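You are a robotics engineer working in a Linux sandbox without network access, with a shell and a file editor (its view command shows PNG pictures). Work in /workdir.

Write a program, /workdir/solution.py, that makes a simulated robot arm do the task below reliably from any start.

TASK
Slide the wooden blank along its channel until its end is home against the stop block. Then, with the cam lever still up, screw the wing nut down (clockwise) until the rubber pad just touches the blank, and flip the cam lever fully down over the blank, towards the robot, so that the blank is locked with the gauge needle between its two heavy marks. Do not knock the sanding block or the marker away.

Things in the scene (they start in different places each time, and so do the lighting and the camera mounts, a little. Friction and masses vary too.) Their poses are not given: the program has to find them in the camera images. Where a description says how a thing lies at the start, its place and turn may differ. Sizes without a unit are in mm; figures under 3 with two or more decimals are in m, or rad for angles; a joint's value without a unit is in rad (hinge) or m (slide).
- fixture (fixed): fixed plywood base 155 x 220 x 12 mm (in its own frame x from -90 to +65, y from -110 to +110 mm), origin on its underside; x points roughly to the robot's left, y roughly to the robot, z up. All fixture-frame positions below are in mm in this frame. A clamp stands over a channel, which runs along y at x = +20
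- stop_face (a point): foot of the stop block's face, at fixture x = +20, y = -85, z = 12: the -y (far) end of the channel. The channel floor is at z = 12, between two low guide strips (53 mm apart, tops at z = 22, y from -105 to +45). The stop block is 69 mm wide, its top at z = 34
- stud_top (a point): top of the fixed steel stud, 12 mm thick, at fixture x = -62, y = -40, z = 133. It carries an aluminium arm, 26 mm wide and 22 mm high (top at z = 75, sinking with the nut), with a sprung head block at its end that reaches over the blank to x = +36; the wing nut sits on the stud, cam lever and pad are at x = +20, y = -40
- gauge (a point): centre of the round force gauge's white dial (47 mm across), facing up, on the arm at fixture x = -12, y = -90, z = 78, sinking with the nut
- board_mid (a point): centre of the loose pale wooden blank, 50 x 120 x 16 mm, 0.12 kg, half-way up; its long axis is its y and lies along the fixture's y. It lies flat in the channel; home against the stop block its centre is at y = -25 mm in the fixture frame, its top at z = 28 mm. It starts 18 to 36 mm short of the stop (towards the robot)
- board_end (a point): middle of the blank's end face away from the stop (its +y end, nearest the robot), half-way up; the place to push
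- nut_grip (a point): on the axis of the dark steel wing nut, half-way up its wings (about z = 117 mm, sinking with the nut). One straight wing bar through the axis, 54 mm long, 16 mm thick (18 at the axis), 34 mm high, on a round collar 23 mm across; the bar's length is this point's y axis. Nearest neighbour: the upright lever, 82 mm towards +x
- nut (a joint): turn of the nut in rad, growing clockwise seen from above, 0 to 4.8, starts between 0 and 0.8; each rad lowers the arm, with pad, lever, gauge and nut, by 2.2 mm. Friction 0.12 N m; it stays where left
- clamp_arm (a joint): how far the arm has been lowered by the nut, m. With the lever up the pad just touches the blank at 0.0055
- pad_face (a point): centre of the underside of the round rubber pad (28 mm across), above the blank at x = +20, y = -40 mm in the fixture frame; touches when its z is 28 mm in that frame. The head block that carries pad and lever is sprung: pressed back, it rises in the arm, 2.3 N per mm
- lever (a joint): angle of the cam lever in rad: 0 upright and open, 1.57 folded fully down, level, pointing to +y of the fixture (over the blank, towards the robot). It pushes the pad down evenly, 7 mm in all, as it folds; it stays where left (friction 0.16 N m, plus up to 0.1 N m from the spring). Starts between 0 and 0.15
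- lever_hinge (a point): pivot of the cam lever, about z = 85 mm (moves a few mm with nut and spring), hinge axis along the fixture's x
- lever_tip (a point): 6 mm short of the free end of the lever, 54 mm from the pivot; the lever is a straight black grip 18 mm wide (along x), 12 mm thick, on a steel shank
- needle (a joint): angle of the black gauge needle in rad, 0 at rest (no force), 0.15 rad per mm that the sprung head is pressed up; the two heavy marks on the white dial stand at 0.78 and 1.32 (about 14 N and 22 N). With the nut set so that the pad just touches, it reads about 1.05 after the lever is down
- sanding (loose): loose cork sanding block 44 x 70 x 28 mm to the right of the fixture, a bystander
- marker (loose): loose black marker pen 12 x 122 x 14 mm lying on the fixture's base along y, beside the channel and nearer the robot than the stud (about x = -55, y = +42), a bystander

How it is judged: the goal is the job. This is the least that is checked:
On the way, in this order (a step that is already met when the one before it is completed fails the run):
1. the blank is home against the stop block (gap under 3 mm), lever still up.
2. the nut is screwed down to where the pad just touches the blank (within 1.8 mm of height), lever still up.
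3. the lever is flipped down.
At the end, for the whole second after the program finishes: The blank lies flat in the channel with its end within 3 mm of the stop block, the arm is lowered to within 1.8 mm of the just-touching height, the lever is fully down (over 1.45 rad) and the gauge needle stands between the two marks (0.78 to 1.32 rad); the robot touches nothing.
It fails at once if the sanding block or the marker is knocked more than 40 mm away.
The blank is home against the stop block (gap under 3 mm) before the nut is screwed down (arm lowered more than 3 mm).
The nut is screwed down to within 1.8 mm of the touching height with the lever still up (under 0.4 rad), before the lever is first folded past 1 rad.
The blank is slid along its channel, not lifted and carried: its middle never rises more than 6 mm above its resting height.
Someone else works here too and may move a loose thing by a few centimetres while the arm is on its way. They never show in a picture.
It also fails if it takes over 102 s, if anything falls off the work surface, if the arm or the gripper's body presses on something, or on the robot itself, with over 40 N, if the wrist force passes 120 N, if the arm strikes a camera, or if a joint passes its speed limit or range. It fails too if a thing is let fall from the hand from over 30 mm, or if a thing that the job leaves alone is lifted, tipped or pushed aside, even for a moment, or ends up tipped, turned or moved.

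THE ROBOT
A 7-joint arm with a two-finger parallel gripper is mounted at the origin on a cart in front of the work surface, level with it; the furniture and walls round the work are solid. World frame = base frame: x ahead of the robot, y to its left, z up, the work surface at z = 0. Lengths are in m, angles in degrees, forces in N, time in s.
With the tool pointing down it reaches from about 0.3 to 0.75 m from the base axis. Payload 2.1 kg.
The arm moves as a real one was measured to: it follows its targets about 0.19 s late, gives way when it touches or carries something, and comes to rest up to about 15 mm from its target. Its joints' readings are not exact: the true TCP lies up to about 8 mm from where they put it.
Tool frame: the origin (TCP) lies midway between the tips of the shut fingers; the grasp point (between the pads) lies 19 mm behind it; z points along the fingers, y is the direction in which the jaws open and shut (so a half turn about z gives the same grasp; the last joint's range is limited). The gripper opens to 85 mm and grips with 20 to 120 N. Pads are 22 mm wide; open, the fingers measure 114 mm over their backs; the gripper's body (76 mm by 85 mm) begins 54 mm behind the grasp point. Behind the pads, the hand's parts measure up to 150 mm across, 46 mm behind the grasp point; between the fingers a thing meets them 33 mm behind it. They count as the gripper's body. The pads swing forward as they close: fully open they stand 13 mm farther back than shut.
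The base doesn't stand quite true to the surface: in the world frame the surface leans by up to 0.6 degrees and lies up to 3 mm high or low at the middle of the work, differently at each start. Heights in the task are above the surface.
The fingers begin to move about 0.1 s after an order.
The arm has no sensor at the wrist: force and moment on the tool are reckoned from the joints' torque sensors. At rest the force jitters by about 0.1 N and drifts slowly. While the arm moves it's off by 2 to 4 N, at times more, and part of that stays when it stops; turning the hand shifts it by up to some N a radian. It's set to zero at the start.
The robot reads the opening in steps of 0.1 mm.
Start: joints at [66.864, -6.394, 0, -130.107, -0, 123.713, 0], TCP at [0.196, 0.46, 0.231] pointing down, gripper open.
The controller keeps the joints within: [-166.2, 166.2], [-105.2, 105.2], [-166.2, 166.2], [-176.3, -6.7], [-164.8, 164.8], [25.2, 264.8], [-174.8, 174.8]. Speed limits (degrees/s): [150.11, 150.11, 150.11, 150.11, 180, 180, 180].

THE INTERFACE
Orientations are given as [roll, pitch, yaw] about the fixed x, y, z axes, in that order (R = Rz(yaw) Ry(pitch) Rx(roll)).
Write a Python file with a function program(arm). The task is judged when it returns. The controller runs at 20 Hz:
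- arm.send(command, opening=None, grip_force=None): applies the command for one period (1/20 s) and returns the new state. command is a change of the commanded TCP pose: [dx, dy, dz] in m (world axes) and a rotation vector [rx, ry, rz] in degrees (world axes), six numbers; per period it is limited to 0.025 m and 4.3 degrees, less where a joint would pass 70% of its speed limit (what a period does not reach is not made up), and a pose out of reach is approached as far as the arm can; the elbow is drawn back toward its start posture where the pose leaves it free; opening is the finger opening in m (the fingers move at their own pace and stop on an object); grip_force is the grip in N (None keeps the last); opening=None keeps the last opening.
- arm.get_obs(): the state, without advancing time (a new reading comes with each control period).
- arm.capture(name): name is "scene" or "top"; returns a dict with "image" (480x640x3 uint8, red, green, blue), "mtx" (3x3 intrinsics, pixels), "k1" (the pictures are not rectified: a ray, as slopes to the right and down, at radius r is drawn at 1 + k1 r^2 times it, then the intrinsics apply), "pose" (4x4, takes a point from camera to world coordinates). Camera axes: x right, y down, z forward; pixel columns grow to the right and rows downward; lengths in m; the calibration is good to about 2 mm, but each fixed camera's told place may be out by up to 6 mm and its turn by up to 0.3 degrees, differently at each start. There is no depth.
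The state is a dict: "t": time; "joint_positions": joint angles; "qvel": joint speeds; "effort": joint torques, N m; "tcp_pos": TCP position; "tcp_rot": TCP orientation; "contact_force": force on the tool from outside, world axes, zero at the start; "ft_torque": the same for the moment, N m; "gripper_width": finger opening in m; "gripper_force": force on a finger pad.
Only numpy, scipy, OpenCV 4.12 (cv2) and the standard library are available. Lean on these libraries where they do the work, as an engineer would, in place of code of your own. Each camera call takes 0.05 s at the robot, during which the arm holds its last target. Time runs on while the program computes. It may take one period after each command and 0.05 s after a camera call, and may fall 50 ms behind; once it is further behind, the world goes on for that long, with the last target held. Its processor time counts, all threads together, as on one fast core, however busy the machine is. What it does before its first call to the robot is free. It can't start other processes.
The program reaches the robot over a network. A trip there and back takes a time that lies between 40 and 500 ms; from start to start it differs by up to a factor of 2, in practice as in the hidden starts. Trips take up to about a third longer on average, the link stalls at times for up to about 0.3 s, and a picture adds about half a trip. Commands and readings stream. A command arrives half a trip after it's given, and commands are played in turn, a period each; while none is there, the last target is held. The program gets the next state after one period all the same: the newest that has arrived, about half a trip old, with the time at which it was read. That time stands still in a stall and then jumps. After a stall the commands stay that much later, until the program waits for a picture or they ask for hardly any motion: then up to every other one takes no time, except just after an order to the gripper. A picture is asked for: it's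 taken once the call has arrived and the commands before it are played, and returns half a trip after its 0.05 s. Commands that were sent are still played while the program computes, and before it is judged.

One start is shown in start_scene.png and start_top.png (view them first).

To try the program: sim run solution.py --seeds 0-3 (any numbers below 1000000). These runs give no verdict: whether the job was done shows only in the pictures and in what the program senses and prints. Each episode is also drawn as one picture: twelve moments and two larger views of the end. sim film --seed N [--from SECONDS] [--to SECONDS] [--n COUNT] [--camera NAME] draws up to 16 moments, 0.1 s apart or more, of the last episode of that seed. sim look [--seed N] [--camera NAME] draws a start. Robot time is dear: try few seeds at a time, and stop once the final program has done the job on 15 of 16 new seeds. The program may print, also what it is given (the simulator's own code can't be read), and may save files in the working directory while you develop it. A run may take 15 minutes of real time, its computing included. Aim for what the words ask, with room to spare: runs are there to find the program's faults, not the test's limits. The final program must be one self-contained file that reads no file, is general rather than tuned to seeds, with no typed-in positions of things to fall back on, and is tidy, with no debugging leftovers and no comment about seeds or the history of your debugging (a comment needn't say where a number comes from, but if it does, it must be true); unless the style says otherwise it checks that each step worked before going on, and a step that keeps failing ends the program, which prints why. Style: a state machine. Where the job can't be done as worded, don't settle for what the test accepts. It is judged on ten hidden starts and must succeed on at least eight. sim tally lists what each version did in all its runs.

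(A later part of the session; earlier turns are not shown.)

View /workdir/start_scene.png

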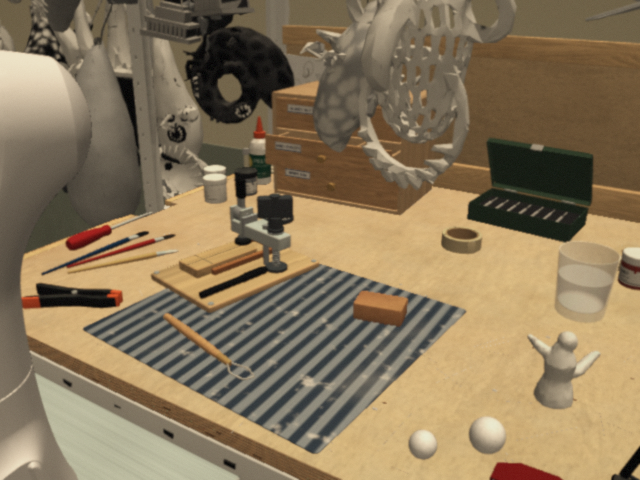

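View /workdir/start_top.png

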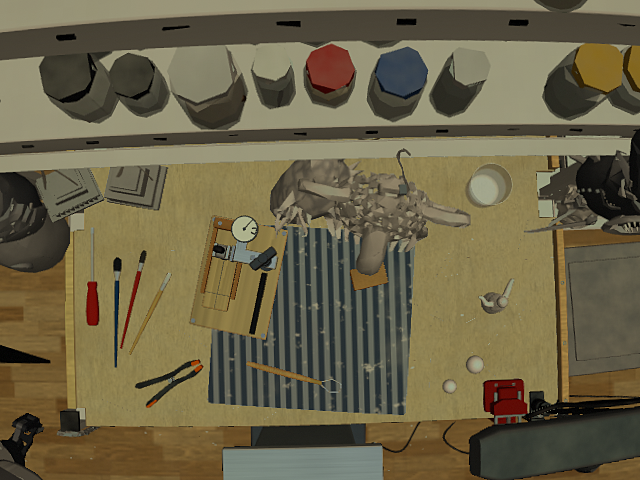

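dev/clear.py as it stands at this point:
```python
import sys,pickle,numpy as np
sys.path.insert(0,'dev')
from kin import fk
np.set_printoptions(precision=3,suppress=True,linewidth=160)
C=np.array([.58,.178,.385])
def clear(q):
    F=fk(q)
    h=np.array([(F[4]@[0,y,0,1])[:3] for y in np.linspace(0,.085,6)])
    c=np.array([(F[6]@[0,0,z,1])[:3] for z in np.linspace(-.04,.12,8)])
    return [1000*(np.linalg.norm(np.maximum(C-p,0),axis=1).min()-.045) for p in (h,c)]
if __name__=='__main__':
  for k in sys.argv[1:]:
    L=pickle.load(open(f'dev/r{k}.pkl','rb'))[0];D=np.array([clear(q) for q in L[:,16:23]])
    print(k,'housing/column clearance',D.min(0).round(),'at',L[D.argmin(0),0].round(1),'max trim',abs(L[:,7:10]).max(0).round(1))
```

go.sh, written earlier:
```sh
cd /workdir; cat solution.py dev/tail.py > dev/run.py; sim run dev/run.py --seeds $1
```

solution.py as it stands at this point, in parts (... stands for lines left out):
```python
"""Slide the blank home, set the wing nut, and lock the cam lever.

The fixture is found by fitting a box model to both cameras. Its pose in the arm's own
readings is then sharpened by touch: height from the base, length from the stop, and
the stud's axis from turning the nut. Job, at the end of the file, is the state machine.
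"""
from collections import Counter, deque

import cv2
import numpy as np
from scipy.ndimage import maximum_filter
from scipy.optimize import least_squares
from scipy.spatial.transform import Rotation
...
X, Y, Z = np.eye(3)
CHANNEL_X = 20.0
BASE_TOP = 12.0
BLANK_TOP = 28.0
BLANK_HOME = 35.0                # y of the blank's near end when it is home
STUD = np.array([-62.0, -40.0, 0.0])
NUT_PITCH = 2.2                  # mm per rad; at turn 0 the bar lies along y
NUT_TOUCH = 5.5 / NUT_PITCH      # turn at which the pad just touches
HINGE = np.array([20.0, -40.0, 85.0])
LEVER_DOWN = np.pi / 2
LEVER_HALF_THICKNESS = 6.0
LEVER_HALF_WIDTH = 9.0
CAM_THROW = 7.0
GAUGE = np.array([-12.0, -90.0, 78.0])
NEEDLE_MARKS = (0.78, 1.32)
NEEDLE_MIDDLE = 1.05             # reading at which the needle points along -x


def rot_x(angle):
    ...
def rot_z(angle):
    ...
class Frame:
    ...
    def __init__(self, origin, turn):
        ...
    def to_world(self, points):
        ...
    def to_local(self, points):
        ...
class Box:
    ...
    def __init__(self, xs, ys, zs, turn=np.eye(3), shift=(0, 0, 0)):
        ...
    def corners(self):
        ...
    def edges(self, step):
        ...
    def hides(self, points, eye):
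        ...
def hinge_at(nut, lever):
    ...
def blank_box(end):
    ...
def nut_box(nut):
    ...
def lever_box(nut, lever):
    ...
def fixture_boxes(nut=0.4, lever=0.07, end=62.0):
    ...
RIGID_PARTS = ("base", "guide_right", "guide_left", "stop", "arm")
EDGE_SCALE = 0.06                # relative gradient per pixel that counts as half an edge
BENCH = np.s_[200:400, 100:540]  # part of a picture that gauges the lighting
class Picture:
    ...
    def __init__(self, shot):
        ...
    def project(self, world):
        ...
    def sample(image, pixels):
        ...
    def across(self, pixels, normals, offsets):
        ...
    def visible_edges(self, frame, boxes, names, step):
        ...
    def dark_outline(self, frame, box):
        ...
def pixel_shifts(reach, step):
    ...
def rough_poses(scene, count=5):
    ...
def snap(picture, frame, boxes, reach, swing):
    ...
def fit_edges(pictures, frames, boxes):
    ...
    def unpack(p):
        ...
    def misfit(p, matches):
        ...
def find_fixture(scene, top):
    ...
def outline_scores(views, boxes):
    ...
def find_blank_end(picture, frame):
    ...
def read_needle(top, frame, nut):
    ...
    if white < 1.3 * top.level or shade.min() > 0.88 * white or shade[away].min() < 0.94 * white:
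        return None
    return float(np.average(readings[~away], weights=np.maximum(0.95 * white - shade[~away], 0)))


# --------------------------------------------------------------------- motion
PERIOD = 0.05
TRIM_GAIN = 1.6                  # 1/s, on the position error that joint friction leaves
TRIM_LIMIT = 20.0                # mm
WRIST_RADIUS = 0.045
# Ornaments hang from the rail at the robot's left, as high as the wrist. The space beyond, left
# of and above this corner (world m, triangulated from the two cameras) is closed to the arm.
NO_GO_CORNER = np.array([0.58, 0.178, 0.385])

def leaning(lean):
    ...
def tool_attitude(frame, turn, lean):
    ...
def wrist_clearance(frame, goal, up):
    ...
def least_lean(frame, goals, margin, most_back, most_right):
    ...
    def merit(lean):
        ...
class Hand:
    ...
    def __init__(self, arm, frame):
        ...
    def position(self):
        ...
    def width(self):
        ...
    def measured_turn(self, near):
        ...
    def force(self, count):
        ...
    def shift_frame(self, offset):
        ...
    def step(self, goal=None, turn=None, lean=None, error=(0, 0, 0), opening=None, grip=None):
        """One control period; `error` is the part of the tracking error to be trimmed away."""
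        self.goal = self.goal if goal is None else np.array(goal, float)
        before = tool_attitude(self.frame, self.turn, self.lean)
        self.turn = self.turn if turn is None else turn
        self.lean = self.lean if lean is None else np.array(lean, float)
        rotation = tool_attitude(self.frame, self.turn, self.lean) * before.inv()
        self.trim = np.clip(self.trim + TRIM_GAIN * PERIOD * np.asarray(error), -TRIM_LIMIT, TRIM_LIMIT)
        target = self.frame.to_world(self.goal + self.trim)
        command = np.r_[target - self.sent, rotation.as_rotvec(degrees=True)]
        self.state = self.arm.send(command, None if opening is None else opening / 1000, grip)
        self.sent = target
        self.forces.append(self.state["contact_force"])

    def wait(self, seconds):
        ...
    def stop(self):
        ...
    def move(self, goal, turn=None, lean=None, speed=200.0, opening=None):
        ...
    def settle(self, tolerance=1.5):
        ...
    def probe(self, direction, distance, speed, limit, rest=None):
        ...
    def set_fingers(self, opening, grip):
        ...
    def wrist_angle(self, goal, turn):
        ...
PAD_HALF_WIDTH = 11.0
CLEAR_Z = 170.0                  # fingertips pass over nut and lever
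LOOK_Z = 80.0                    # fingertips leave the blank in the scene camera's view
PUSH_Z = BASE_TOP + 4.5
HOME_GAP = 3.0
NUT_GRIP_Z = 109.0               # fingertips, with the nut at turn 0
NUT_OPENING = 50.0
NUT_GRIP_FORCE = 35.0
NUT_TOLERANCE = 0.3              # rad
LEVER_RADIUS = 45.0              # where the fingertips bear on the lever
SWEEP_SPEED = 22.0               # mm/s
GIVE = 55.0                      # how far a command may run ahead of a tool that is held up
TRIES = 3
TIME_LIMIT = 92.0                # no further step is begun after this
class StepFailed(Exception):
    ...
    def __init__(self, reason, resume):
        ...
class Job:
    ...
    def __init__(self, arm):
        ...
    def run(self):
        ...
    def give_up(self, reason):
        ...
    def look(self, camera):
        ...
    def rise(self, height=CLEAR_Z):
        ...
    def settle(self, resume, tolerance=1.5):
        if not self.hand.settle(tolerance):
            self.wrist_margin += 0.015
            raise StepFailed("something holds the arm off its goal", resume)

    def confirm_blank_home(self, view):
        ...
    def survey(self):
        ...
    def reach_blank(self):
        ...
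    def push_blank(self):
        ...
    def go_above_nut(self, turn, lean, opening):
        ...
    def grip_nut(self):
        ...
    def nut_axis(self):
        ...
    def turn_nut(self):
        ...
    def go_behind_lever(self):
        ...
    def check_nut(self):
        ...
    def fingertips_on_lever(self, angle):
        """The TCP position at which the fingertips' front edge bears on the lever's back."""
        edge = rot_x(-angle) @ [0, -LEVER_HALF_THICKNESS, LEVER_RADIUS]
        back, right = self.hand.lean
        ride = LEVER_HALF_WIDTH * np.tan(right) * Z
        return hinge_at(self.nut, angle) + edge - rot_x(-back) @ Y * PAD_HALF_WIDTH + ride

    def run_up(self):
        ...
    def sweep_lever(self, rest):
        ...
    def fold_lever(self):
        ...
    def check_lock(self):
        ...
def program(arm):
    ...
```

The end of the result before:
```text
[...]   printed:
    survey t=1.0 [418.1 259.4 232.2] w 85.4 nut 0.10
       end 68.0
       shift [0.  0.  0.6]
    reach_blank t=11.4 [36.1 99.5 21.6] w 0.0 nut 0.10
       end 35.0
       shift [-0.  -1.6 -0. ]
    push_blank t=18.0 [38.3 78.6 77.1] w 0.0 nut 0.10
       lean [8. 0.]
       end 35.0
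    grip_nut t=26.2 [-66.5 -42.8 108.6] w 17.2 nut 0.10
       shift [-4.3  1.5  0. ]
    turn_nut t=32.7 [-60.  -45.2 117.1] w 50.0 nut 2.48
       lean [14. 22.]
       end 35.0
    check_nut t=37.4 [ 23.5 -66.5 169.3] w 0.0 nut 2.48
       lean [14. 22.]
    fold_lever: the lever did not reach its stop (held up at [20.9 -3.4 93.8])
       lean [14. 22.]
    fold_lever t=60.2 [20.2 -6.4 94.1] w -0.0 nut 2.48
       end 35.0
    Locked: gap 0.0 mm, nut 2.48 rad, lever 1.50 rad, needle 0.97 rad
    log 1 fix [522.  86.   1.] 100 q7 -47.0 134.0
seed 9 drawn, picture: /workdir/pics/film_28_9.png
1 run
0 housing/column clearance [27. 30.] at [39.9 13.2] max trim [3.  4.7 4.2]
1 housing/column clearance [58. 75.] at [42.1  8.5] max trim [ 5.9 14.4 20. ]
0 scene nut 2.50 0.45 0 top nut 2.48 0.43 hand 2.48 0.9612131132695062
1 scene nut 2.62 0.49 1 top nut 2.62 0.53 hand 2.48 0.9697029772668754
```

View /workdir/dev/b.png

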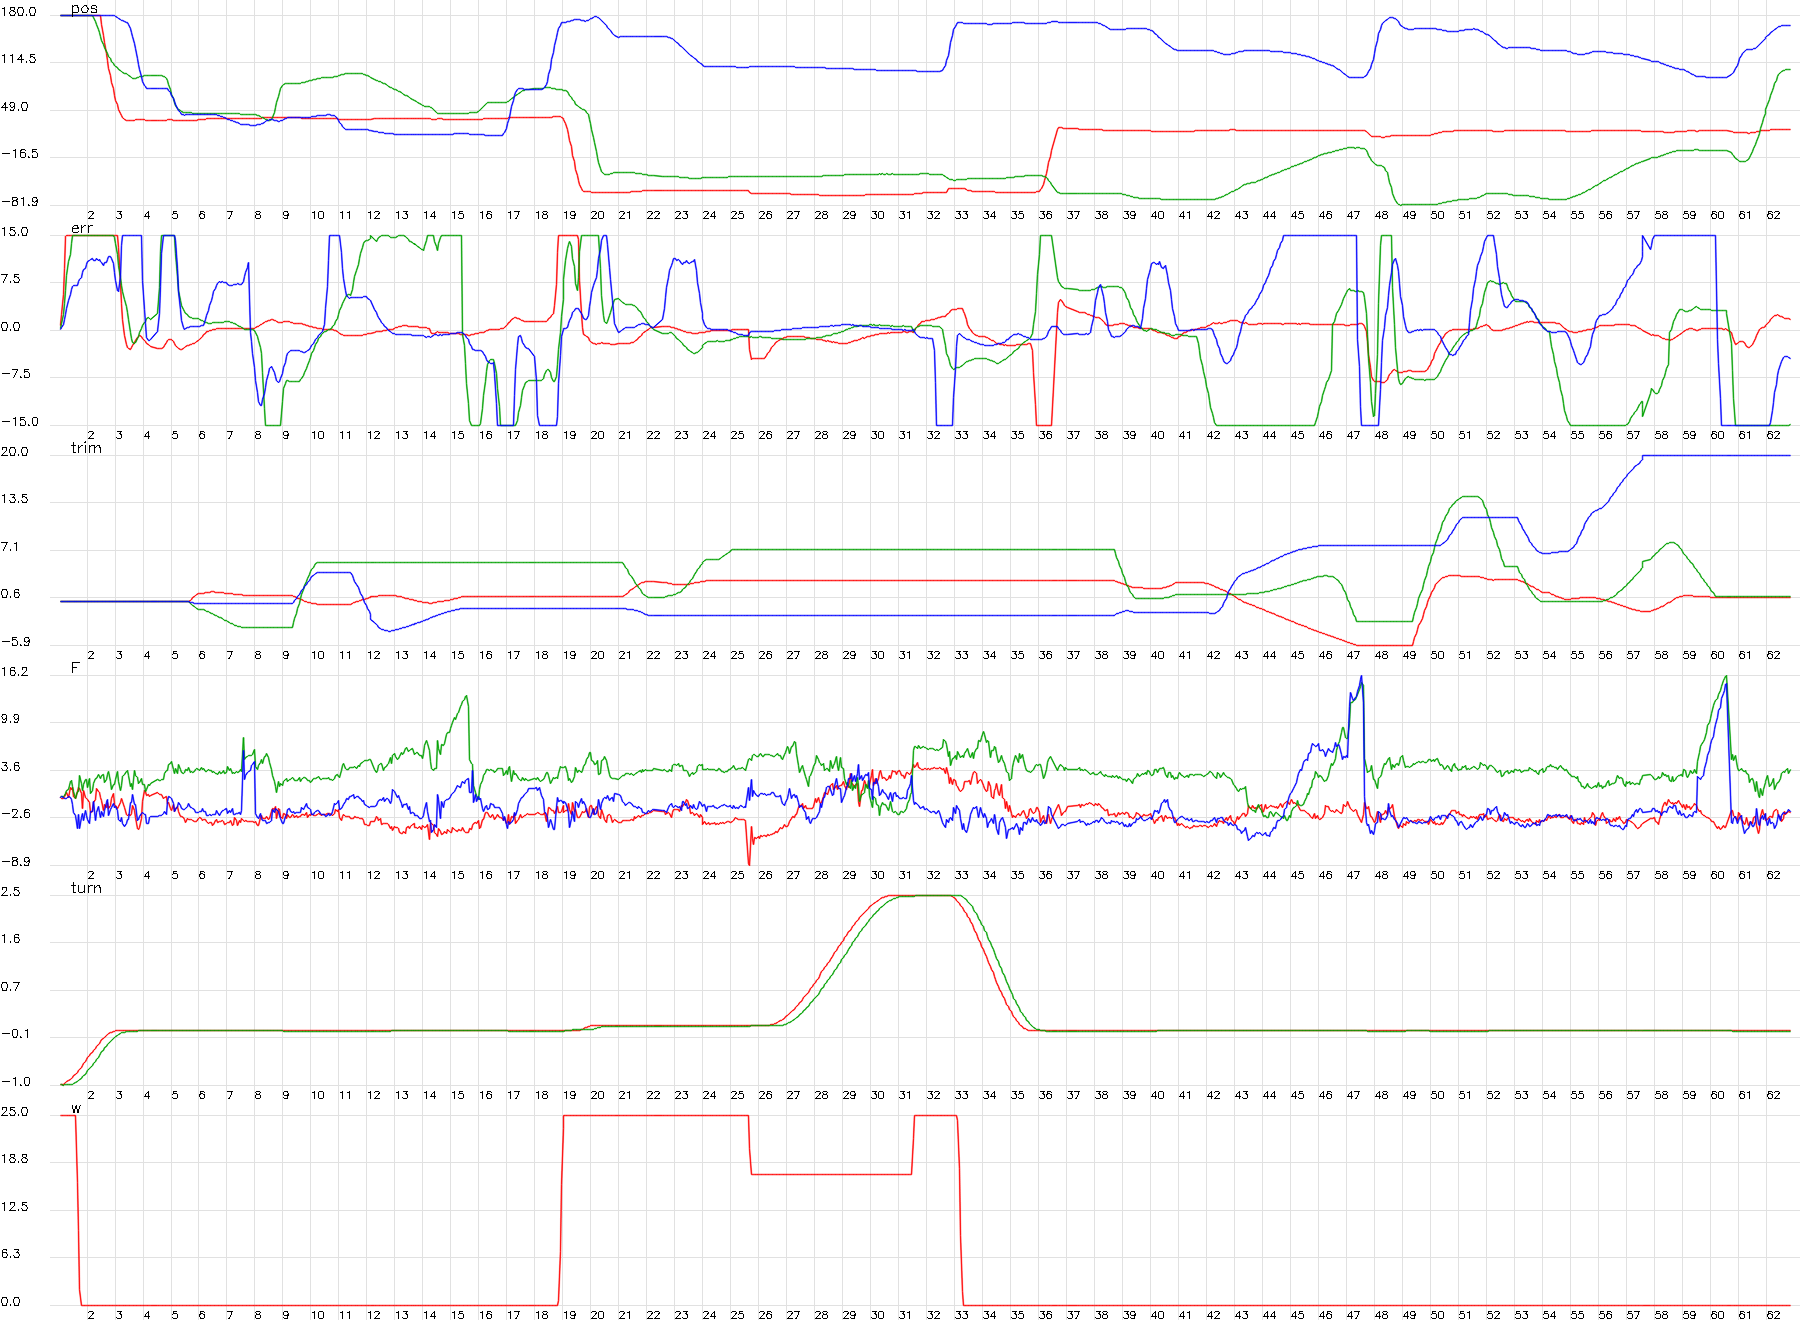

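```bash
cd /workdir; python3 - <<'E'
s=open('solution.py').read()
def rep(a,b):
    global s
    assert s.count(a)==1,a
    s=s.replace(a,b)
rep('''        target = self.frame.to_world(self.goal + self.trim)
        command = np.r_[target - self.sent, rotation.as_rotvec(degrees=True)]
''','''        travel = self.frame.to_world(self.goal + self.trim) - self.sent
        travel *= MAX_TRAVEL / max(MAX_TRAVEL, np.linalg.norm(travel))
        command = np.r_[travel, rotation.as_rotvec(degrees=True)]
''')
rep("self.sent = target","self.sent = self.sent + travel")
rep("TRIM_GAIN =","MAX_TRAVEL = 0.015               # m per period; the controller drops what it can't reach in one\nTRIM_GAIN =")
rep('''        back, right = self.hand.lean
        ride = LEVER_HALF_WIDTH * np.tan(right) * Z
        return hinge_at(self.nut, angle) + edge - rot_x(-back) @ Y * PAD_HALF_WIDTH + ride''','''        return hinge_at(self.nut, angle) + edge - PAD_HALF_WIDTH * Y''')
rep("LEVER_HALF_WIDTH = 9.0\n","")
rep('''            self.wrist_margin += 0.015
''','''            self.wrist_margin += 0.015  # it may be the wrist that touches
''')
open('solution.py','w').write(s)
E
sed -n '/^# -* motion/,$p' solution.py
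```

```text
# --------------------------------------------------------------------- motion
PERIOD = 0.05
MAX_TRAVEL = 0.015               # m per period; the controller drops what it can't reach in one
TRIM_GAIN = 1.6                  # 1/s, on the position error that joint friction leaves
TRIM_LIMIT = 20.0                # mm
WRIST_RADIUS = 0.045
# Ornaments hang from the rail at the robot's left, as high as the wrist. The space beyond, left
# of and above this corner (world m, triangulated from the two cameras) is closed to the arm.
NO_GO_CORNER = np.array([0.58, 0.178, 0.385])


def leaning(lean):
    """The rotation, in fixture axes, that tips the wrist towards the robot (+y) and to its right (-x)."""
    back, right = lean
    return Rotation.from_rotvec([-back, -right, 0]).as_matrix()


def tool_attitude(frame, turn, lean):
    return Rotation.from_matrix(frame.turn @ leaning(lean) @ rot_z(-np.pi / 2 - turn) @ rot_x(np.pi))


def wrist_clearance(frame, goal, up):
    """Distance (m) of the wrist, taken as two rows of spheres, from the no-go space."""
    tcp = frame.to_world(goal)
    last_joint = tcp + 0.282 * up
    forearm = last_joint * (X + Y) / np.hypot(*last_joint[:2]) - 0.8 * Z
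    left = np.cross(up, forearm)
    left /= np.linalg.norm(left)
    column = tcp + np.outer(np.linspace(0.16, 0.32, 9), up)
    housing = last_joint - 0.088 * np.cross(left, up) + np.outer(np.linspace(0, 0.085, 5), left)
    gaps = np.maximum(NO_GO_CORNER - np.vstack([column, housing]), 0)
    return np.linalg.norm(gaps, axis=1).min() - WRIST_RADIUS


def least_lean(frame, goals, margin, most_back, most_right):
    """The smallest lean within the limits (degrees) that keeps the wrist `margin` m clear at
    all the goals, or else the one that comes nearest to it."""
    def merit(lean):
        up = frame.turn @ leaning(lean) @ Z
        return min(margin, *(wrist_clearance(frame, goal, up) for goal in goals)), -np.hypot(*lean)

    return max((np.radians([back, right]) for back in range(0, most_back + 1, 2)
                for right in range(0, most_right + 1, 2)), key=merit)


class Hand:
    """Moves the downward-pointing tool in the fixture frame (mm).

    `turn` is the hand's clockwise turn seen from above, in rad; at 0 the jaws open along x.
    `lean` tips the wrist back and to the right, in rad.
    The command is the goal plus a trim that takes out the arm's tracking error.
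    """

    def __init__(self, arm, frame):
        self.arm, self.frame = arm, frame
        self.state = arm.get_obs()
        self.sent = np.array(self.state["tcp_pos"], float)
        self.goal, self.trim = self.position, np.zeros(3)
        self.lean = np.zeros(2)
        self.turn = self.measured_turn(0.0)
        self.forces = deque([self.state["contact_force"]], maxlen=5)

    @property
    def position(self):
        return self.frame.to_local(self.state["tcp_pos"])

    @property
    def width(self):
        return 1000 * self.state["gripper_width"]

    def measured_turn(self, near):
        attitude = Rotation.from_euler("xyz", self.state["tcp_rot"], degrees=True)
        return near + (tool_attitude(self.frame, near, self.lean).inv() * attitude).as_rotvec()[2]

    def force(self, count):
        """Mean of the last readings of the force on the tool, in fixture axes."""
        return np.mean(list(self.forces)[-count:], 0) @ self.frame.turn

    def shift_frame(self, offset):
        """Take in that the fixture lies `offset` from where it was thought to."""
        self.frame = Frame(self.frame.to_world(offset), self.frame.turn)
        self.goal = self.goal - offset

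    def step(self, goal=None, turn=None, lean=None, error=(0, 0, 0), opening=None, grip=None):
        """One control period; `error` is the part of the tracking error to be trimmed away."""
        self.goal = self.goal if goal is None else np.array(goal, float)
        before = tool_attitude(self.frame, self.turn, self.lean)
        self.turn = self.turn if turn is None else turn
        self.lean = self.lean if lean is None else np.array(lean, float)
        rotation = tool_attitude(self.frame, self.turn, self.lean) * before.inv()
        self.trim = np.clip(self.trim + TRIM_GAIN * PERIOD * np.asarray(error), -TRIM_LIMIT, TRIM_LIMIT)
        travel = self.frame.to_world(self.goal + self.trim) - self.sent
        travel *= MAX_TRAVEL / max(MAX_TRAVEL, np.linalg.norm(travel))
        command = np.r_[travel, rotation.as_rotvec(degrees=True)]
        self.state = self.arm.send(command, None if opening is None else opening / 1000, grip)
        self.sent = self.sent + travel
        self.forces.append(self.state["contact_force"])

    def wait(self, seconds):
        for _ in range(round(seconds / PERIOD)):
            self.step()

    def stop(self):
        """Wait until the arm has caught up with its commands and stands still."""
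        self.wait(0.25)
        recent = deque(maxlen=4)
        for _ in range(30):
            before = self.state["t"]
            self.step()
            if self.state["t"] > before:
                recent.append(np.r_[self.position, 50 * self.measured_turn(self.turn)])
            if len(recent) == 4 and np.ptp(recent, axis=0).max() < 0.8:
                return

    def move(self, goal, turn=None, lean=None, speed=200.0, opening=None):
        """A smooth, straight move through free space."""
        start = np.r_[self.goal, self.turn, self.lean]
        change = np.r_[goal, self.turn if turn is None else turn, self.lean if lean is None else lean] - start
        seconds = 1.5 * max(0.27, np.linalg.norm(change[:3]) / speed,
                            np.linalg.norm(change[3:] * [1, 3, 3]) / np.radians(80))
        for s in np.linspace(0, 1, int(np.ceil(seconds / PERIOD)) + 1)[1:]:
            pose = start + s * s * (3 - 2 * s) * change
            self.step(pose[:3], pose[3], pose[4:], opening=opening)
            opening = None

    def settle(self, tolerance=1.5):
        """Trim until the tool stands at the goal. Returns False, and lets go, if the arm is held off it."""
        self.stop()
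        for _ in range(round(2.5 / PERIOD)):
            error = self.goal - self.position
            if np.linalg.norm(error) < tolerance:
                break
            self.step(error=error)
        self.wait(0.2)
        if np.linalg.norm(self.goal - self.position) < 4.5:
            return True
        self.move(self.position - self.trim)
        self.goal, self.trim = self.goal + self.trim, np.zeros(3)
        return False

    def probe(self, direction, distance, speed, limit, rest=None):
        """Creep along a line until the tool is held up, by `limit` N more than the force at `rest`.
        Returns where that was, or None. The arm is soft, so `distance` must allow for its give."""
        start = self.goal
        rest = self.force(5) if rest is None else rest
        steps = int(np.ceil(distance / speed / PERIOD))
        progress = deque(maxlen=6)
        for i in range(1, steps + 9):
            error = start - self.position
            self.step(start + direction * distance * min(1, i / steps),
                      error=error - direction * (error @ direction))
            progress.append(self.position @ direction)
            resistance = (rest - self.force(3)) @ direction
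            if resistance > limit + 15 or (resistance > limit and len(progress) == 6 and np.ptp(progress) < 1):
                contact = self.position
                self.goal = self.goal + direction * ((contact - self.goal) @ direction)
                return contact
        return None

    def set_fingers(self, opening, grip):
        """Open or shut the fingers and wait until they stand."""
        self.step(opening=opening, grip=grip)
        self.wait(0.5)
        widths = deque(maxlen=8)
        for _ in range(40):
            self.step()
            widths.append(self.width)
            if len(widths) == 8 and np.ptp(widths) < 0.4:
                return

    def wrist_angle(self, goal, turn):
        """The last joint's angle, in degrees, to be expected at another pose."""
        here, there = self.state["tcp_pos"], self.frame.to_world(goal)
        bearing = np.arctan2(there[1], there[0]) - np.arctan2(here[1], here[0])
        return self.state["joint_positions"][6] + np.degrees(bearing + turn - self.turn)


# -------------------------------------------------------------------- the job
PAD_HALF_WIDTH = 11.0
CLEAR_Z = 170.0                  # fingertips pass over nut and lever
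LOOK_Z = 80.0                    # fingertips leave the blank in the scene camera's view
PUSH_Z = BASE_TOP + 4.5
HOME_GAP = 3.0
NUT_GRIP_Z = 109.0               # fingertips, with the nut at turn 0
NUT_OPENING = 50.0
NUT_GRIP_FORCE = 35.0
NUT_TOLERANCE = 0.3              # rad
LEVER_RADIUS = 45.0              # where the fingertips bear on the lever
SWEEP_SPEED = 22.0               # mm/s
GIVE = 55.0                      # how far a command may run ahead of a tool that is held up
TRIES = 3
TIME_LIMIT = 92.0                # no further step is begun after this


class StepFailed(Exception):
    """A step's check failed; `resume` is the state from which to try again."""

    def __init__(self, reason, resume):
        super().__init__(reason)
        self.resume = resume


class Job:
    """The state machine. Each state returns the next, or raises StepFailed."""

    def __init__(self, arm):
        self.arm = arm
        self.hand = None
        self.seen_at = {}        # the fixture's frame as each camera sees it
        self.nut = None
        self.wrist_margin = 0.018
        self.push_lines = deque(CHANNEL_X + np.array([0.0, -8.0, 8.0]))

    def run(self):
        state, failures = self.survey, Counter()
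        while state is not None:
            if self.arm.get_obs()["t"] > TIME_LIMIT:
                return self.give_up(f"out of time before {state.__name__}")
            try:
                state = state()
            except StepFailed as failure:
                print(f"{state.__name__}: {failure}")
                failures[state] += 1
                if failure.resume is None or failures[state] >= TRIES:
                    return self.give_up(f"{state.__name__} failed: {failure}")
                state = failure.resume

    def give_up(self, reason):
        print(f"Job not done: {reason}")
        if self.hand is not None:
            self.rise()
            self.hand.stop()

    def look(self, camera):
        return Picture(self.arm.capture(camera)), self.seen_at[camera]

    def rise(self, height=CLEAR_Z):
        x, y, z = self.hand.goal
        if z < height - 5:
            self.hand.move((x, y, height))

    def settle(self, resume, tolerance=1.5):
        if not self.hand.settle(tolerance):
            self.wrist_margin += 0.015  # it may be the wrist that touches
            raise StepFailed("something holds the arm off its goal", resume)

    def confirm_blank_home(self, view):
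        gap = find_blank_end(*view) - BLANK_HOME
        if gap > HOME_GAP:
            raise StepFailed(f"the blank is {gap:.1f} mm short of the stop", self.reach_blank)

    def survey(self):
        """Find the fixture and its moving parts while the arm is out of the way."""
        scene, top = Picture(self.arm.capture("scene")), Picture(self.arm.capture("top"))
        (in_scene, in_top), support = find_fixture(scene, top)
        if support < 0.4 or np.linalg.norm((in_scene.origin - in_top.origin)[:2]) > 0.03:
            raise StepFailed(f"no clear view of the fixture (support {support:.2f})", self.survey)
        self.seen_at = {"scene": in_scene, "top": in_top}
        turns = np.arange(0, 0.81, 0.05)
        self.nut = turns[outline_scores([(scene, in_scene), (top, in_top)], map(nut_box, turns)).argmax()]
        origin = (in_scene.origin + in_top.origin) / 2 * (X + Y)
        self.hand = Hand(self.arm, Frame(origin, rot_z(in_top.yaw)))
        return self.reach_blank

    def reach_blank(self):
        """Lower the shut fingers behind the blank, and take the height of the base by touch."""
        hand, x = self.hand, self.push_lines[0]
        self.rise()
        hand.move((x, 95, CLEAR_Z), turn=0.0, lean=(0, 0), speed=300, opening=0)
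        hand.move((x, 95, LOOK_Z))
        hand.stop()
        end = find_blank_end(*self.look("scene"))
        behind = max(end + PAD_HALF_WIDTH + 15, 72)
        # With the blank far out there is no base left behind it: its own top gives the height.
        y, surface = (behind, BASE_TOP) if behind < 106 else (end - 25, BLANK_TOP)
        hand.move((x, y, BLANK_TOP + 14))
        self.settle(self.reach_blank, 2.5)
        contact = hand.probe(-Z, hand.goal[2] - surface + GIVE, 15, 4)
        if contact is None or not -10 < contact[2] - surface < 12:
            raise StepFailed(f"the surface was not where expected (touched at {contact})", self.reach_blank)
        hand.shift_frame((contact[2] - surface) * Z)
        if surface == BLANK_TOP:
            hand.move((x, y, BLANK_TOP + 14))
            hand.move((x, behind, BLANK_TOP + 14))
            self.settle(self.reach_blank, 2.5)
        hand.move((x, behind, PUSH_Z))
        hand.stop()
        return self.push_blank

    def push_blank(self):
        """Push until the stop block resists, which also places the fixture along y."""
        hand, x = self.hand, self.push_lines[0]
        home = BLANK_HOME + PAD_HALF_WIDTH
        contact = hand.probe(-Y, hand.goal[1] - home + GIVE, 20, 8)
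        hand.move((x, hand.position[1] + 20, PUSH_Z + 2), speed=100)
        hand.stop()
        hand.move((x, 85, LOOK_Z))
        hand.stop()
        gap = find_blank_end(*self.look("scene")) - BLANK_HOME
        if contact is None or abs(contact[1] - home) > 15 or gap > HOME_GAP:
            self.push_lines.rotate(-1)  # the fingers may have met the end of a guide strip
            raise StepFailed(f"the push ended at {contact}, with a gap of {gap:.1f} mm", self.reach_blank)
        hand.shift_frame((contact[1] - home) * Y)
        return self.grip_nut if abs(self.nut - NUT_TOUCH) > NUT_TOLERANCE else self.check_nut

    def go_above_nut(self, turn, lean, opening):
        """Come in on the stud's side of the fixture, where the wrist has most room."""
        hand = self.hand
        self.rise()
        if hand.goal[1] > 50:
            hand.move((STUD[0], 50, CLEAR_Z), lean=lean, opening=opening)
        hand.move(STUD + CLEAR_Z * Z, turn, lean, opening=opening)

    def grip_nut(self):
        """Grip the wing bar, from the side that leaves the last joint most room for the turn."""
        hand = self.hand
        above = STUD + CLEAR_Z * Z
        half_turn = min((0.0, -np.pi), key=lambda extra: max(
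            abs(hand.wrist_angle(above, nut + extra)) for nut in (self.nut, NUT_TOUCH)))
        lean = least_lean(hand.frame, [above, STUD + NUT_GRIP_Z * Z], self.wrist_margin, 10, 0)
        self.go_above_nut(self.nut + half_turn, lean, NUT_OPENING)
        hand.move(self.nut_axis() + 150 * Z)
        self.settle(self.grip_nut)
        self.confirm_blank_home(self.look("scene"))
        height = NUT_GRIP_Z - NUT_PITCH * self.nut
        if hand.probe(-Z, hand.goal[2] - height, 35, 9) is not None:
            raise StepFailed("the fingers landed on the nut", self.grip_nut)
        self.settle(self.grip_nut)
        hand.set_fingers(0, NUT_GRIP_FORCE)
        if not 13 < hand.width < 22:
            width = hand.width
            hand.set_fingers(NUT_OPENING, NUT_GRIP_FORCE)
            raise StepFailed(f"the wing bar is not between the pads (width {width:.1f} mm)", self.grip_nut)
        return self.turn_nut

    def nut_axis(self):
        """Where the TCP is, in plan, when the middle of the grip is on the stud's axis."""
        return STUD - 12 * np.sin(self.hand.lean[0]) * Y

    def turn_nut(self):
        """Turn to the touching height, following the nut down and yielding towards its axis."""
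        hand = self.hand
        first_turn, swing = hand.turn, NUT_TOUCH - self.nut
        normals, places, widths = [], [], []
        for s in np.linspace(0, 1, int(np.ceil((1.0 + 1.5 * abs(swing)) / PERIOD))):
            ease = s * s * (3 - 2 * s)
            jaws = rot_z(-hand.measured_turn(hand.turn)) @ X
            normals.append(jaws[:2])
            places.append(jaws @ (hand.position - self.nut_axis()))
            widths.append(hand.width)
            goal = hand.goal + 2 * PERIOD * jaws * (jaws @ (hand.position - hand.goal))
            goal[2] = NUT_GRIP_Z - NUT_PITCH * (self.nut + ease * swing)
            hand.step(goal, first_turn + ease * swing)
        hand.stop()
        self.nut += hand.measured_turn(hand.turn) - first_turn
        hand.set_fingers(NUT_OPENING, NUT_GRIP_FORCE)
        self.rise()
        # The shut jaws stay centred on the stud's axis, whichever way they face.
        if np.ptp(widths) < 4 and abs(swing) > 1:
            hand.shift_frame(np.r_[np.linalg.lstsq(np.array(normals), places, rcond=None)[0], 0])
        return self.check_nut

    def go_behind_lever(self):
        """Lean as far as the wrist needs first, then cross over to above the start of the sweep."""
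        hand = self.hand
        behind = HINGE * (X + Y) - 33 * Y
        # More lean backwards would straighten the wrist; more to the right would near the nut.
        lean = least_lean(hand.frame, [behind + CLEAR_Z * Z, behind + 120 * Z], self.wrist_margin + 0.01, 14, 22)
        if np.any(lean > hand.lean + 0.02):
            self.go_above_nut(0.0, lean, 0)
        self.rise()
        hand.move(behind + CLEAR_Z * Z, turn=0.0, lean=lean, opening=0)

    def check_nut(self):
        """From above the lever, see that the bar came round with the hand and the blank stayed home."""
        hand = self.hand
        self.go_behind_lever()
        hand.stop()
        view = self.look("scene")
        turns = np.arange(0, np.pi, 0.05)
        scores = outline_scores([view], map(nut_box, turns))
        # Seen end-on, two mirrored turns look alike, so the expected one need only be about the best.
        seen_set = scores[abs(turns - NUT_TOUCH) < NUT_TOLERANCE].max() > 0.85 * scores.max()
        if not seen_set or abs(self.nut - NUT_TOUCH) > NUT_TOLERANCE:
            self.nut = turns[scores.argmax()]
            raise StepFailed(f"the nut stands at {self.nut:.2f} rad", self.grip_nut)
        self.confirm_blank_home(view)
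        return self.fold_lever

    def fingertips_on_lever(self, angle):
        """The TCP position at which the fingertips' front edge bears on the lever's back."""
        edge = rot_x(-angle) @ [0, -LEVER_HALF_THICKNESS, LEVER_RADIUS]
        return hinge_at(self.nut, angle) + edge - PAD_HALF_WIDTH * Y

    def run_up(self):
        """How far behind the lever the fingertips come down, so that a leaning finger clears its tip."""
        return 13 + 15 * np.tan(self.hand.lean[0])

    def sweep_lever(self, rest):
        """Lead the fingertips along the arc, always aiming along it from where they are."""
        hand = self.hand
        angles = np.linspace(-self.run_up() / LEVER_RADIUS, LEVER_DOWN, 200)
        path = np.array([self.fingertips_on_lever(max(angle, 0)) + min(angle, 0) * LEVER_RADIUS * Y
                         for angle in angles])
        for i in range(round(8 / PERIOD)):
            nearest = np.linalg.norm(path - hand.position, axis=1).argmin()
            if angles[nearest] > 1.25:
                hand.goal = path[nearest] + (hand.goal - path[nearest])[2] * Z
                return
            lead = SWEEP_SPEED * PERIOD * i - LEVER_RADIUS * (angles[nearest] - angles[0])
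            if lead > GIVE or np.linalg.norm(hand.force(3) - rest) > 30:
                break
            along = rot_x(-max(angles[nearest] + 0.1, 0)) @ Y
            error = path[nearest] - hand.position
            hand.step(path[nearest] + lead * along, error=error - along * (error @ along))
        hand.move(hand.position - 10 * Y + 10 * Z)
        raise StepFailed("the lever jams", self.fold_lever)

    def fold_lever(self):
        """Sweep the shut fingertips round the pivot, then press the lever onto its stop."""
        hand = self.hand
        self.go_behind_lever()
        hand.move(self.fingertips_on_lever(0.0) - self.run_up() * Y + 30 * Z)
        self.settle(self.fold_lever, 2.5)
        if hand.probe(-Z, 30, 35, 9) is not None:
            raise StepFailed("the fingers landed on the lever", self.fold_lever)
        self.settle(self.fold_lever)
        rest = hand.force(5)
        self.sweep_lever(rest)
        contact = hand.probe(-Z, GIVE + 10, 20, 11, rest)
        if contact is None or abs(contact[2] - self.fingertips_on_lever(LEVER_DOWN)[2]) > 5:
            raise StepFailed(f"the lever did not reach its stop (held up at {contact})", self.fold_lever)
        return self.check_lock

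    def check_lock(self):
        """Stand clear, and look at the lever, the blank and the gauge."""
        hand = self.hand
        self.rise(135)
        hand.move((CHANNEL_X, 120, CLEAR_Z), lean=(0, 0))
        hand.stop()
        scene, top = self.look("scene"), self.look("top")
        angles = np.arange(0, 1.8, 0.03)
        lever = angles[outline_scores([scene], (lever_box(self.nut, angle) for angle in angles)).argmax()]
        if lever < 1.35:
            raise StepFailed(f"the lever stands at {lever:.2f} rad", self.fold_lever)
        gap = find_blank_end(*scene) - BLANK_HOME
        if gap > HOME_GAP:
            raise StepFailed(f"the blank is locked {gap:.1f} mm short of the stop", None)
        needle = read_needle(*top, self.nut)
        if needle is not None and not NEEDLE_MARKS[0] < needle < NEEDLE_MARKS[1]:
            raise StepFailed(f"the needle reads {needle:.2f} rad, outside the marks", None)
        reading = "hidden from the camera" if needle is None else f"{needle:.2f} rad"
        print(f"Locked: gap {gap:.1f} mm, nut {self.nut:.2f} rad, lever {lever:.2f} rad, needle {reading}")
        return None


def program(arm):
    Job(arm).run()
```

```bash
cd /workdir; python3 - <<'E'
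s=open('solution.py').read()
def rep(a,b):
    global s
    assert s.count(a)==1,a
    s=s.replace(a,b)
rep('''        self.state = self.arm.send(command, None if opening is None else opening / 1000, grip)
''','''        state = self.arm.send(command, None if opening is None else opening / 1000, grip)
        self.state, self.fresh = state, state["t"] > self.state["t"]
''')
rep('''        self.state = arm.get_obs()
''','''        self.state = arm.get_obs()
        self.fresh = True        # false while the link stalls and the last reading is repeated
''')
rep('''            before = self.state["t"]
            self.step()
            if self.state["t"] > before:
''','''            self.step()
            if self.fresh:
''')
rep('''            progress.append(self.position @ direction)
''','''            if self.fresh:
                progress.append(self.position @ direction)
''')
rep('''            widths.append(self.width)
            if len''','''            if self.fresh:
                widths.append(self.width)
            if len''')
rep("HOME_GAP = 3.0\n","")
rep("TIME_LIMIT = 92.0 ","TIME_LIMIT = 87.0 ")
rep('''        self.wrist_margin = 0.018
''','''        self.home_seen = None    # where the blank's end showed once the stop had been felt
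        self.wrist_margin = 0.018
''')
rep('''    def confirm_blank_home(self, view):
        gap = find_blank_end(*view) - BLANK_HOME
        if gap > HOME_GAP:
            raise StepFailed(f"the blank is {gap:.1f} mm short of the stop", self.reach_blank)
''','''    def confirm_blank_home(self, view, resume):
        gap = find_blank_end(*view) - self.home_seen
        if gap > 2.5:
            raise StepFailed(f"the blank has come {gap:.1f} mm off the stop", resume)
''')
rep('''        gap = find_blank_end(*self.look("scene")) - BLANK_HOME
        if contact is None or abs(contact[1] - home) > 15 or gap > HOME_GAP:
            self.push_lines.rotate(-1)  # the fingers may have met the end of a guide strip
            raise StepFailed(f"the push ended at {contact}, with a gap of {gap:.1f} mm", self.reach_blank)
''','''        end = find_blank_end(*self.look("scene"))
        # Fingers held up by the end of a guide strip, not by the stop, leave the blank 10 mm out.
        if contact is None or abs(contact[1] - home) > 15 or end - BLANK_HOME > 5:
            self.push_lines.rotate(-1)
            raise StepFailed(f"the push ended at {contact}, {end - BLANK_HOME:.1f} mm short", self.reach_blank)
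        self.home_seen = end
''')
rep('self.confirm_blank_home(self.look("scene"))','self.confirm_blank_home(self.look("scene"), self.reach_blank)')
rep('self.confirm_blank_home(view)','self.confirm_blank_home(view, self.reach_blank)')
rep('''        gap = find_blank_end(*scene) - BLANK_HOME
        if gap > HOME_GAP:
            raise StepFailed(f"the blank is locked {gap:.1f} mm short of the stop", None)
''','''        self.confirm_blank_home(scene, None)
''')
rep('''        print(f"Locked: gap {gap:.1f} mm, nut {self.nut:.2f} rad, lever {lever:.2f} rad, needle {reading}")''',
'''        print(f"Locked: gap {self.home_seen - BLANK_HOME:.1f} mm, nut {self.nut:.2f} rad, "
              f"lever {lever:.2f} rad, needle {reading}")''')
rep('''`resume` is the state from which to try again."""''','''`resume` is the state from which to try again, if there is one."""''')
rep('''the stud's axis from turning the nut. Job''','''the stud's axis from turning the nut. Where the wrist would reach the ornaments that hang
at the robot's left, the hand leans away from them. Job''')
rep(" Job, at the end of the file, is the state machine."," Job is the state machine.")
open('solution.py','w').write(s)
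E
mv dev/r*.pkl dev/old/ 2>/dev/null; sh dev/go.sh 10 | grep -v drawn; sh dev/go.sh 12-14 | grep -v drawn; python3 dev/clear.py 0 1 2 3
python3 - <<'E'
import pickle,glob,numpy as np,cv2
T=[]
for f in sorted(glob.glob('/workdir/dev/r?.pkl'))+sorted(glob.glob('/workdir/dev/old/r[2-7].pkl'))[:5]:
    S=[d['image'] for n,t,d in pickle.load(open(f,'rb'))[1] if n=='scene']
    a,b=S[0].mean(2),S[-1].mean(2);T.append(np.dstack([a,b,b])[150:].astype(np.uint8))
cv2.imwrite('/workdir/dev/a.png',np.vstack([np.hstack(T[i:i+3]) for i in (0,3,6)]))
E
```

View /workdir/dev/a.png

```text
seed 10: ran (51.75 s, 0.41 s of it while the program computed)
  peaks (forces smoothed over 0.04 s; joint_speed as a share of its limit): {'wrist_N': 16.76, 'joint_speed': 0.41}
  printed:
    survey t=0.7 [366.  422.3 232.1] w 85.4 nut 0.10
       end 54.0
       shift [0.  0.  3.6]
    reach_blank t=10.2 [20.6 78.6 12.5] w 0.0 nut 0.10
       end 33.5
       shift [-0. -2. -0.]
    push_blank t=15.8 [19.9 75.8 72.2] w 0.0 nut 0.10
       lean [0. 0.]
       end 33.5
    grip_nut t=26.0 [-69.5 -40.4 109. ] w 17.0 nut 0.10
       shift [-7.6 -0.1  0. ]
    turn_nut t=32.5 [-59.6 -44.3 106.9] w 50.0 nut 2.47
       lean [0. 0.]
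       end 33.5
    check_nut t=35.9 [ 23.3 -78.6 167.5] w 0.0 nut 2.47
       lean [0. 0.]
    fold_lever t=47.7 [21.  -6.2 91.5] w -0.0 nut 2.47
       end 33.5
    Locked: gap -1.5 mm, nut 2.47 rad, lever 1.56 rad, needle hidden from the camera
    log 0 fix [533.   6.   4.] 78 q7 -0.0 147.0
1 run
seed 12: ran (48.13 s, 0.69 s of it while the program computed)
  peaks (forces smoothed over 0.04 s; joint_speed as a share of its limit): {'wrist_N': 17.35, 'joint_speed': 0.45}
  printed:
    survey t=1.1 [292.1 401.4 232.1] w 85.4 nut 0.60
       end 55.5
       shift [0.  0.  1.8]
    reach_blank t=10.5 [20.2 81.3 12.1] w 0.0 nut 0.60
       end 33.5
       shift [-0.  -3.4 -0. ]
    push_blank t=16.1 [21.  77.9 74.4] w 0.0 nut 0.60
       lean [0. 0.]
       end 33.5
    grip_nut t=26.4 [-66.7 -36.9 108.7] w 17.0 nut 0.60
       shift [-6.2  1.1  0. ]
    turn_nut t=32.2 [-60.5 -42.8 105. ] w 50.0 nut 2.47
       lean [2. 0.]
       end 33.5
    check_nut t=34.6 [ 23.  -73.1 167.3] w 0.0 nut 2.47
       lean [2. 0.]
    fold_lever t=44.1 [20.6 -8.1 92.6] w -0.0 nut 2.47
       end 33.5
    Locked: gap -1.5 mm, nut 2.47 rad, lever 1.56 rad, needle 0.96 rad
    log 1 fix [535.  90.   2.] 79 q7 -132.0 29.0
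seed 13: ran (49.22 s, 0.52 s of it while the program computed)
  peaks (forces smoothed over 0.04 s; joint_speed as a share of its limit): {'wrist_N': 16.19, 'joint_speed': 0.44}
  printed:
    survey t=0.8 [256.7 374.1 232.2] w 85.4 nut 0.20
       end 69.0
       shift [0.  0.  2.7]
    reach_blank t=9.4 [22.7 91.4 14.2] w 0.0 nut 0.20
       end 34.5
       shift [0.  0.6 0. ]
    push_blank t=15.5 [22.2 74.  75.4] w 0.0 nut 0.20
       lean [0. 0.]
       end 34.5
    grip_nut t=25.9 [-68.  -39.2 109.6] w 16.9 nut 0.20
       shift [-6.3 -0.2  0. ]
    turn_nut t=32.3 [-59.9 -43.1 109. ] w 50.0 nut 2.47
       lean [ 2. 16.]
       end 34.5
    check_nut t=35.1 [ 20.8 -67.9 169.6] w 0.0 nut 2.47
       lean [ 2. 16.]
    fold_lever t=45.1 [20.5 -6.4 92.4] w -0.0 nut 2.47
       end 34.0
    Locked: gap -0.5 mm, nut 2.47 rad, lever 1.56 rad, needle 0.99 rad
    log 2 fix [529. 147.   3.] 82 q7 -151.0 31.0
seed 14: ran (49.42 s, 0.37 s of it while the program computed)
  peaks (forces smoothed over 0.04 s; joint_speed as a share of its limit): {'wrist_N': 15.37, 'joint_speed': 0.46}
  printed:
    survey t=0.7 [418.4 257.9 232.2] w 85.4 nut 0.35
       end 61.0
       shift [0.  0.  0.7]
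    reach_blank t=9.7 [20.7 83.3 13.8] w 0.0 nut 0.35
       end 34.0
       shift [-0.  -4.3 -0. ]
    push_blank t=15.6 [21.2 77.9 75.5] w 0.0 nut 0.35
       lean [0. 0.]
       end 34.0
    grip_nut t=23.3 [-71.8 -37.2 109.9] w 16.9 nut 0.35
       shift [-10.4   1.8   0. ]
    turn_nut t=29.4 [-58.9 -43.6 113.8] w 50.0 nut 2.48
       lean [6. 8.]
       end 34.5
    check_nut t=33.9 [ 20.5 -66.9 169.7] w 0.0 nut 2.48
       lean [6. 8.]
    fold_lever t=45.4 [20.9 -8.  93.2] w -0.0 nut 2.48
       end 34.0
    Locked: gap -1.0 mm, nut 2.48 rad, lever 1.53 rad, needle 0.95 rad
    log 3 fix [545.  99.   1.] 103 q7 -16.0 133.0
3 run
0 housing/column clearance [ 58. 111.] at [43.  46.5] max trim [4.4 8.4 9.5]
1 housing/column clearance [33. 34.] at [38. 41.] max trim [ 3.3  6.2 10.7]
2 housing/column clearance [31. 34.] at [38.9 34.6] max trim [ 3.3  6.7 11.2]
3 housing/column clearance [33. 30.] at [39.2 33.2] max trim [3.4 5.8 8. ]
```

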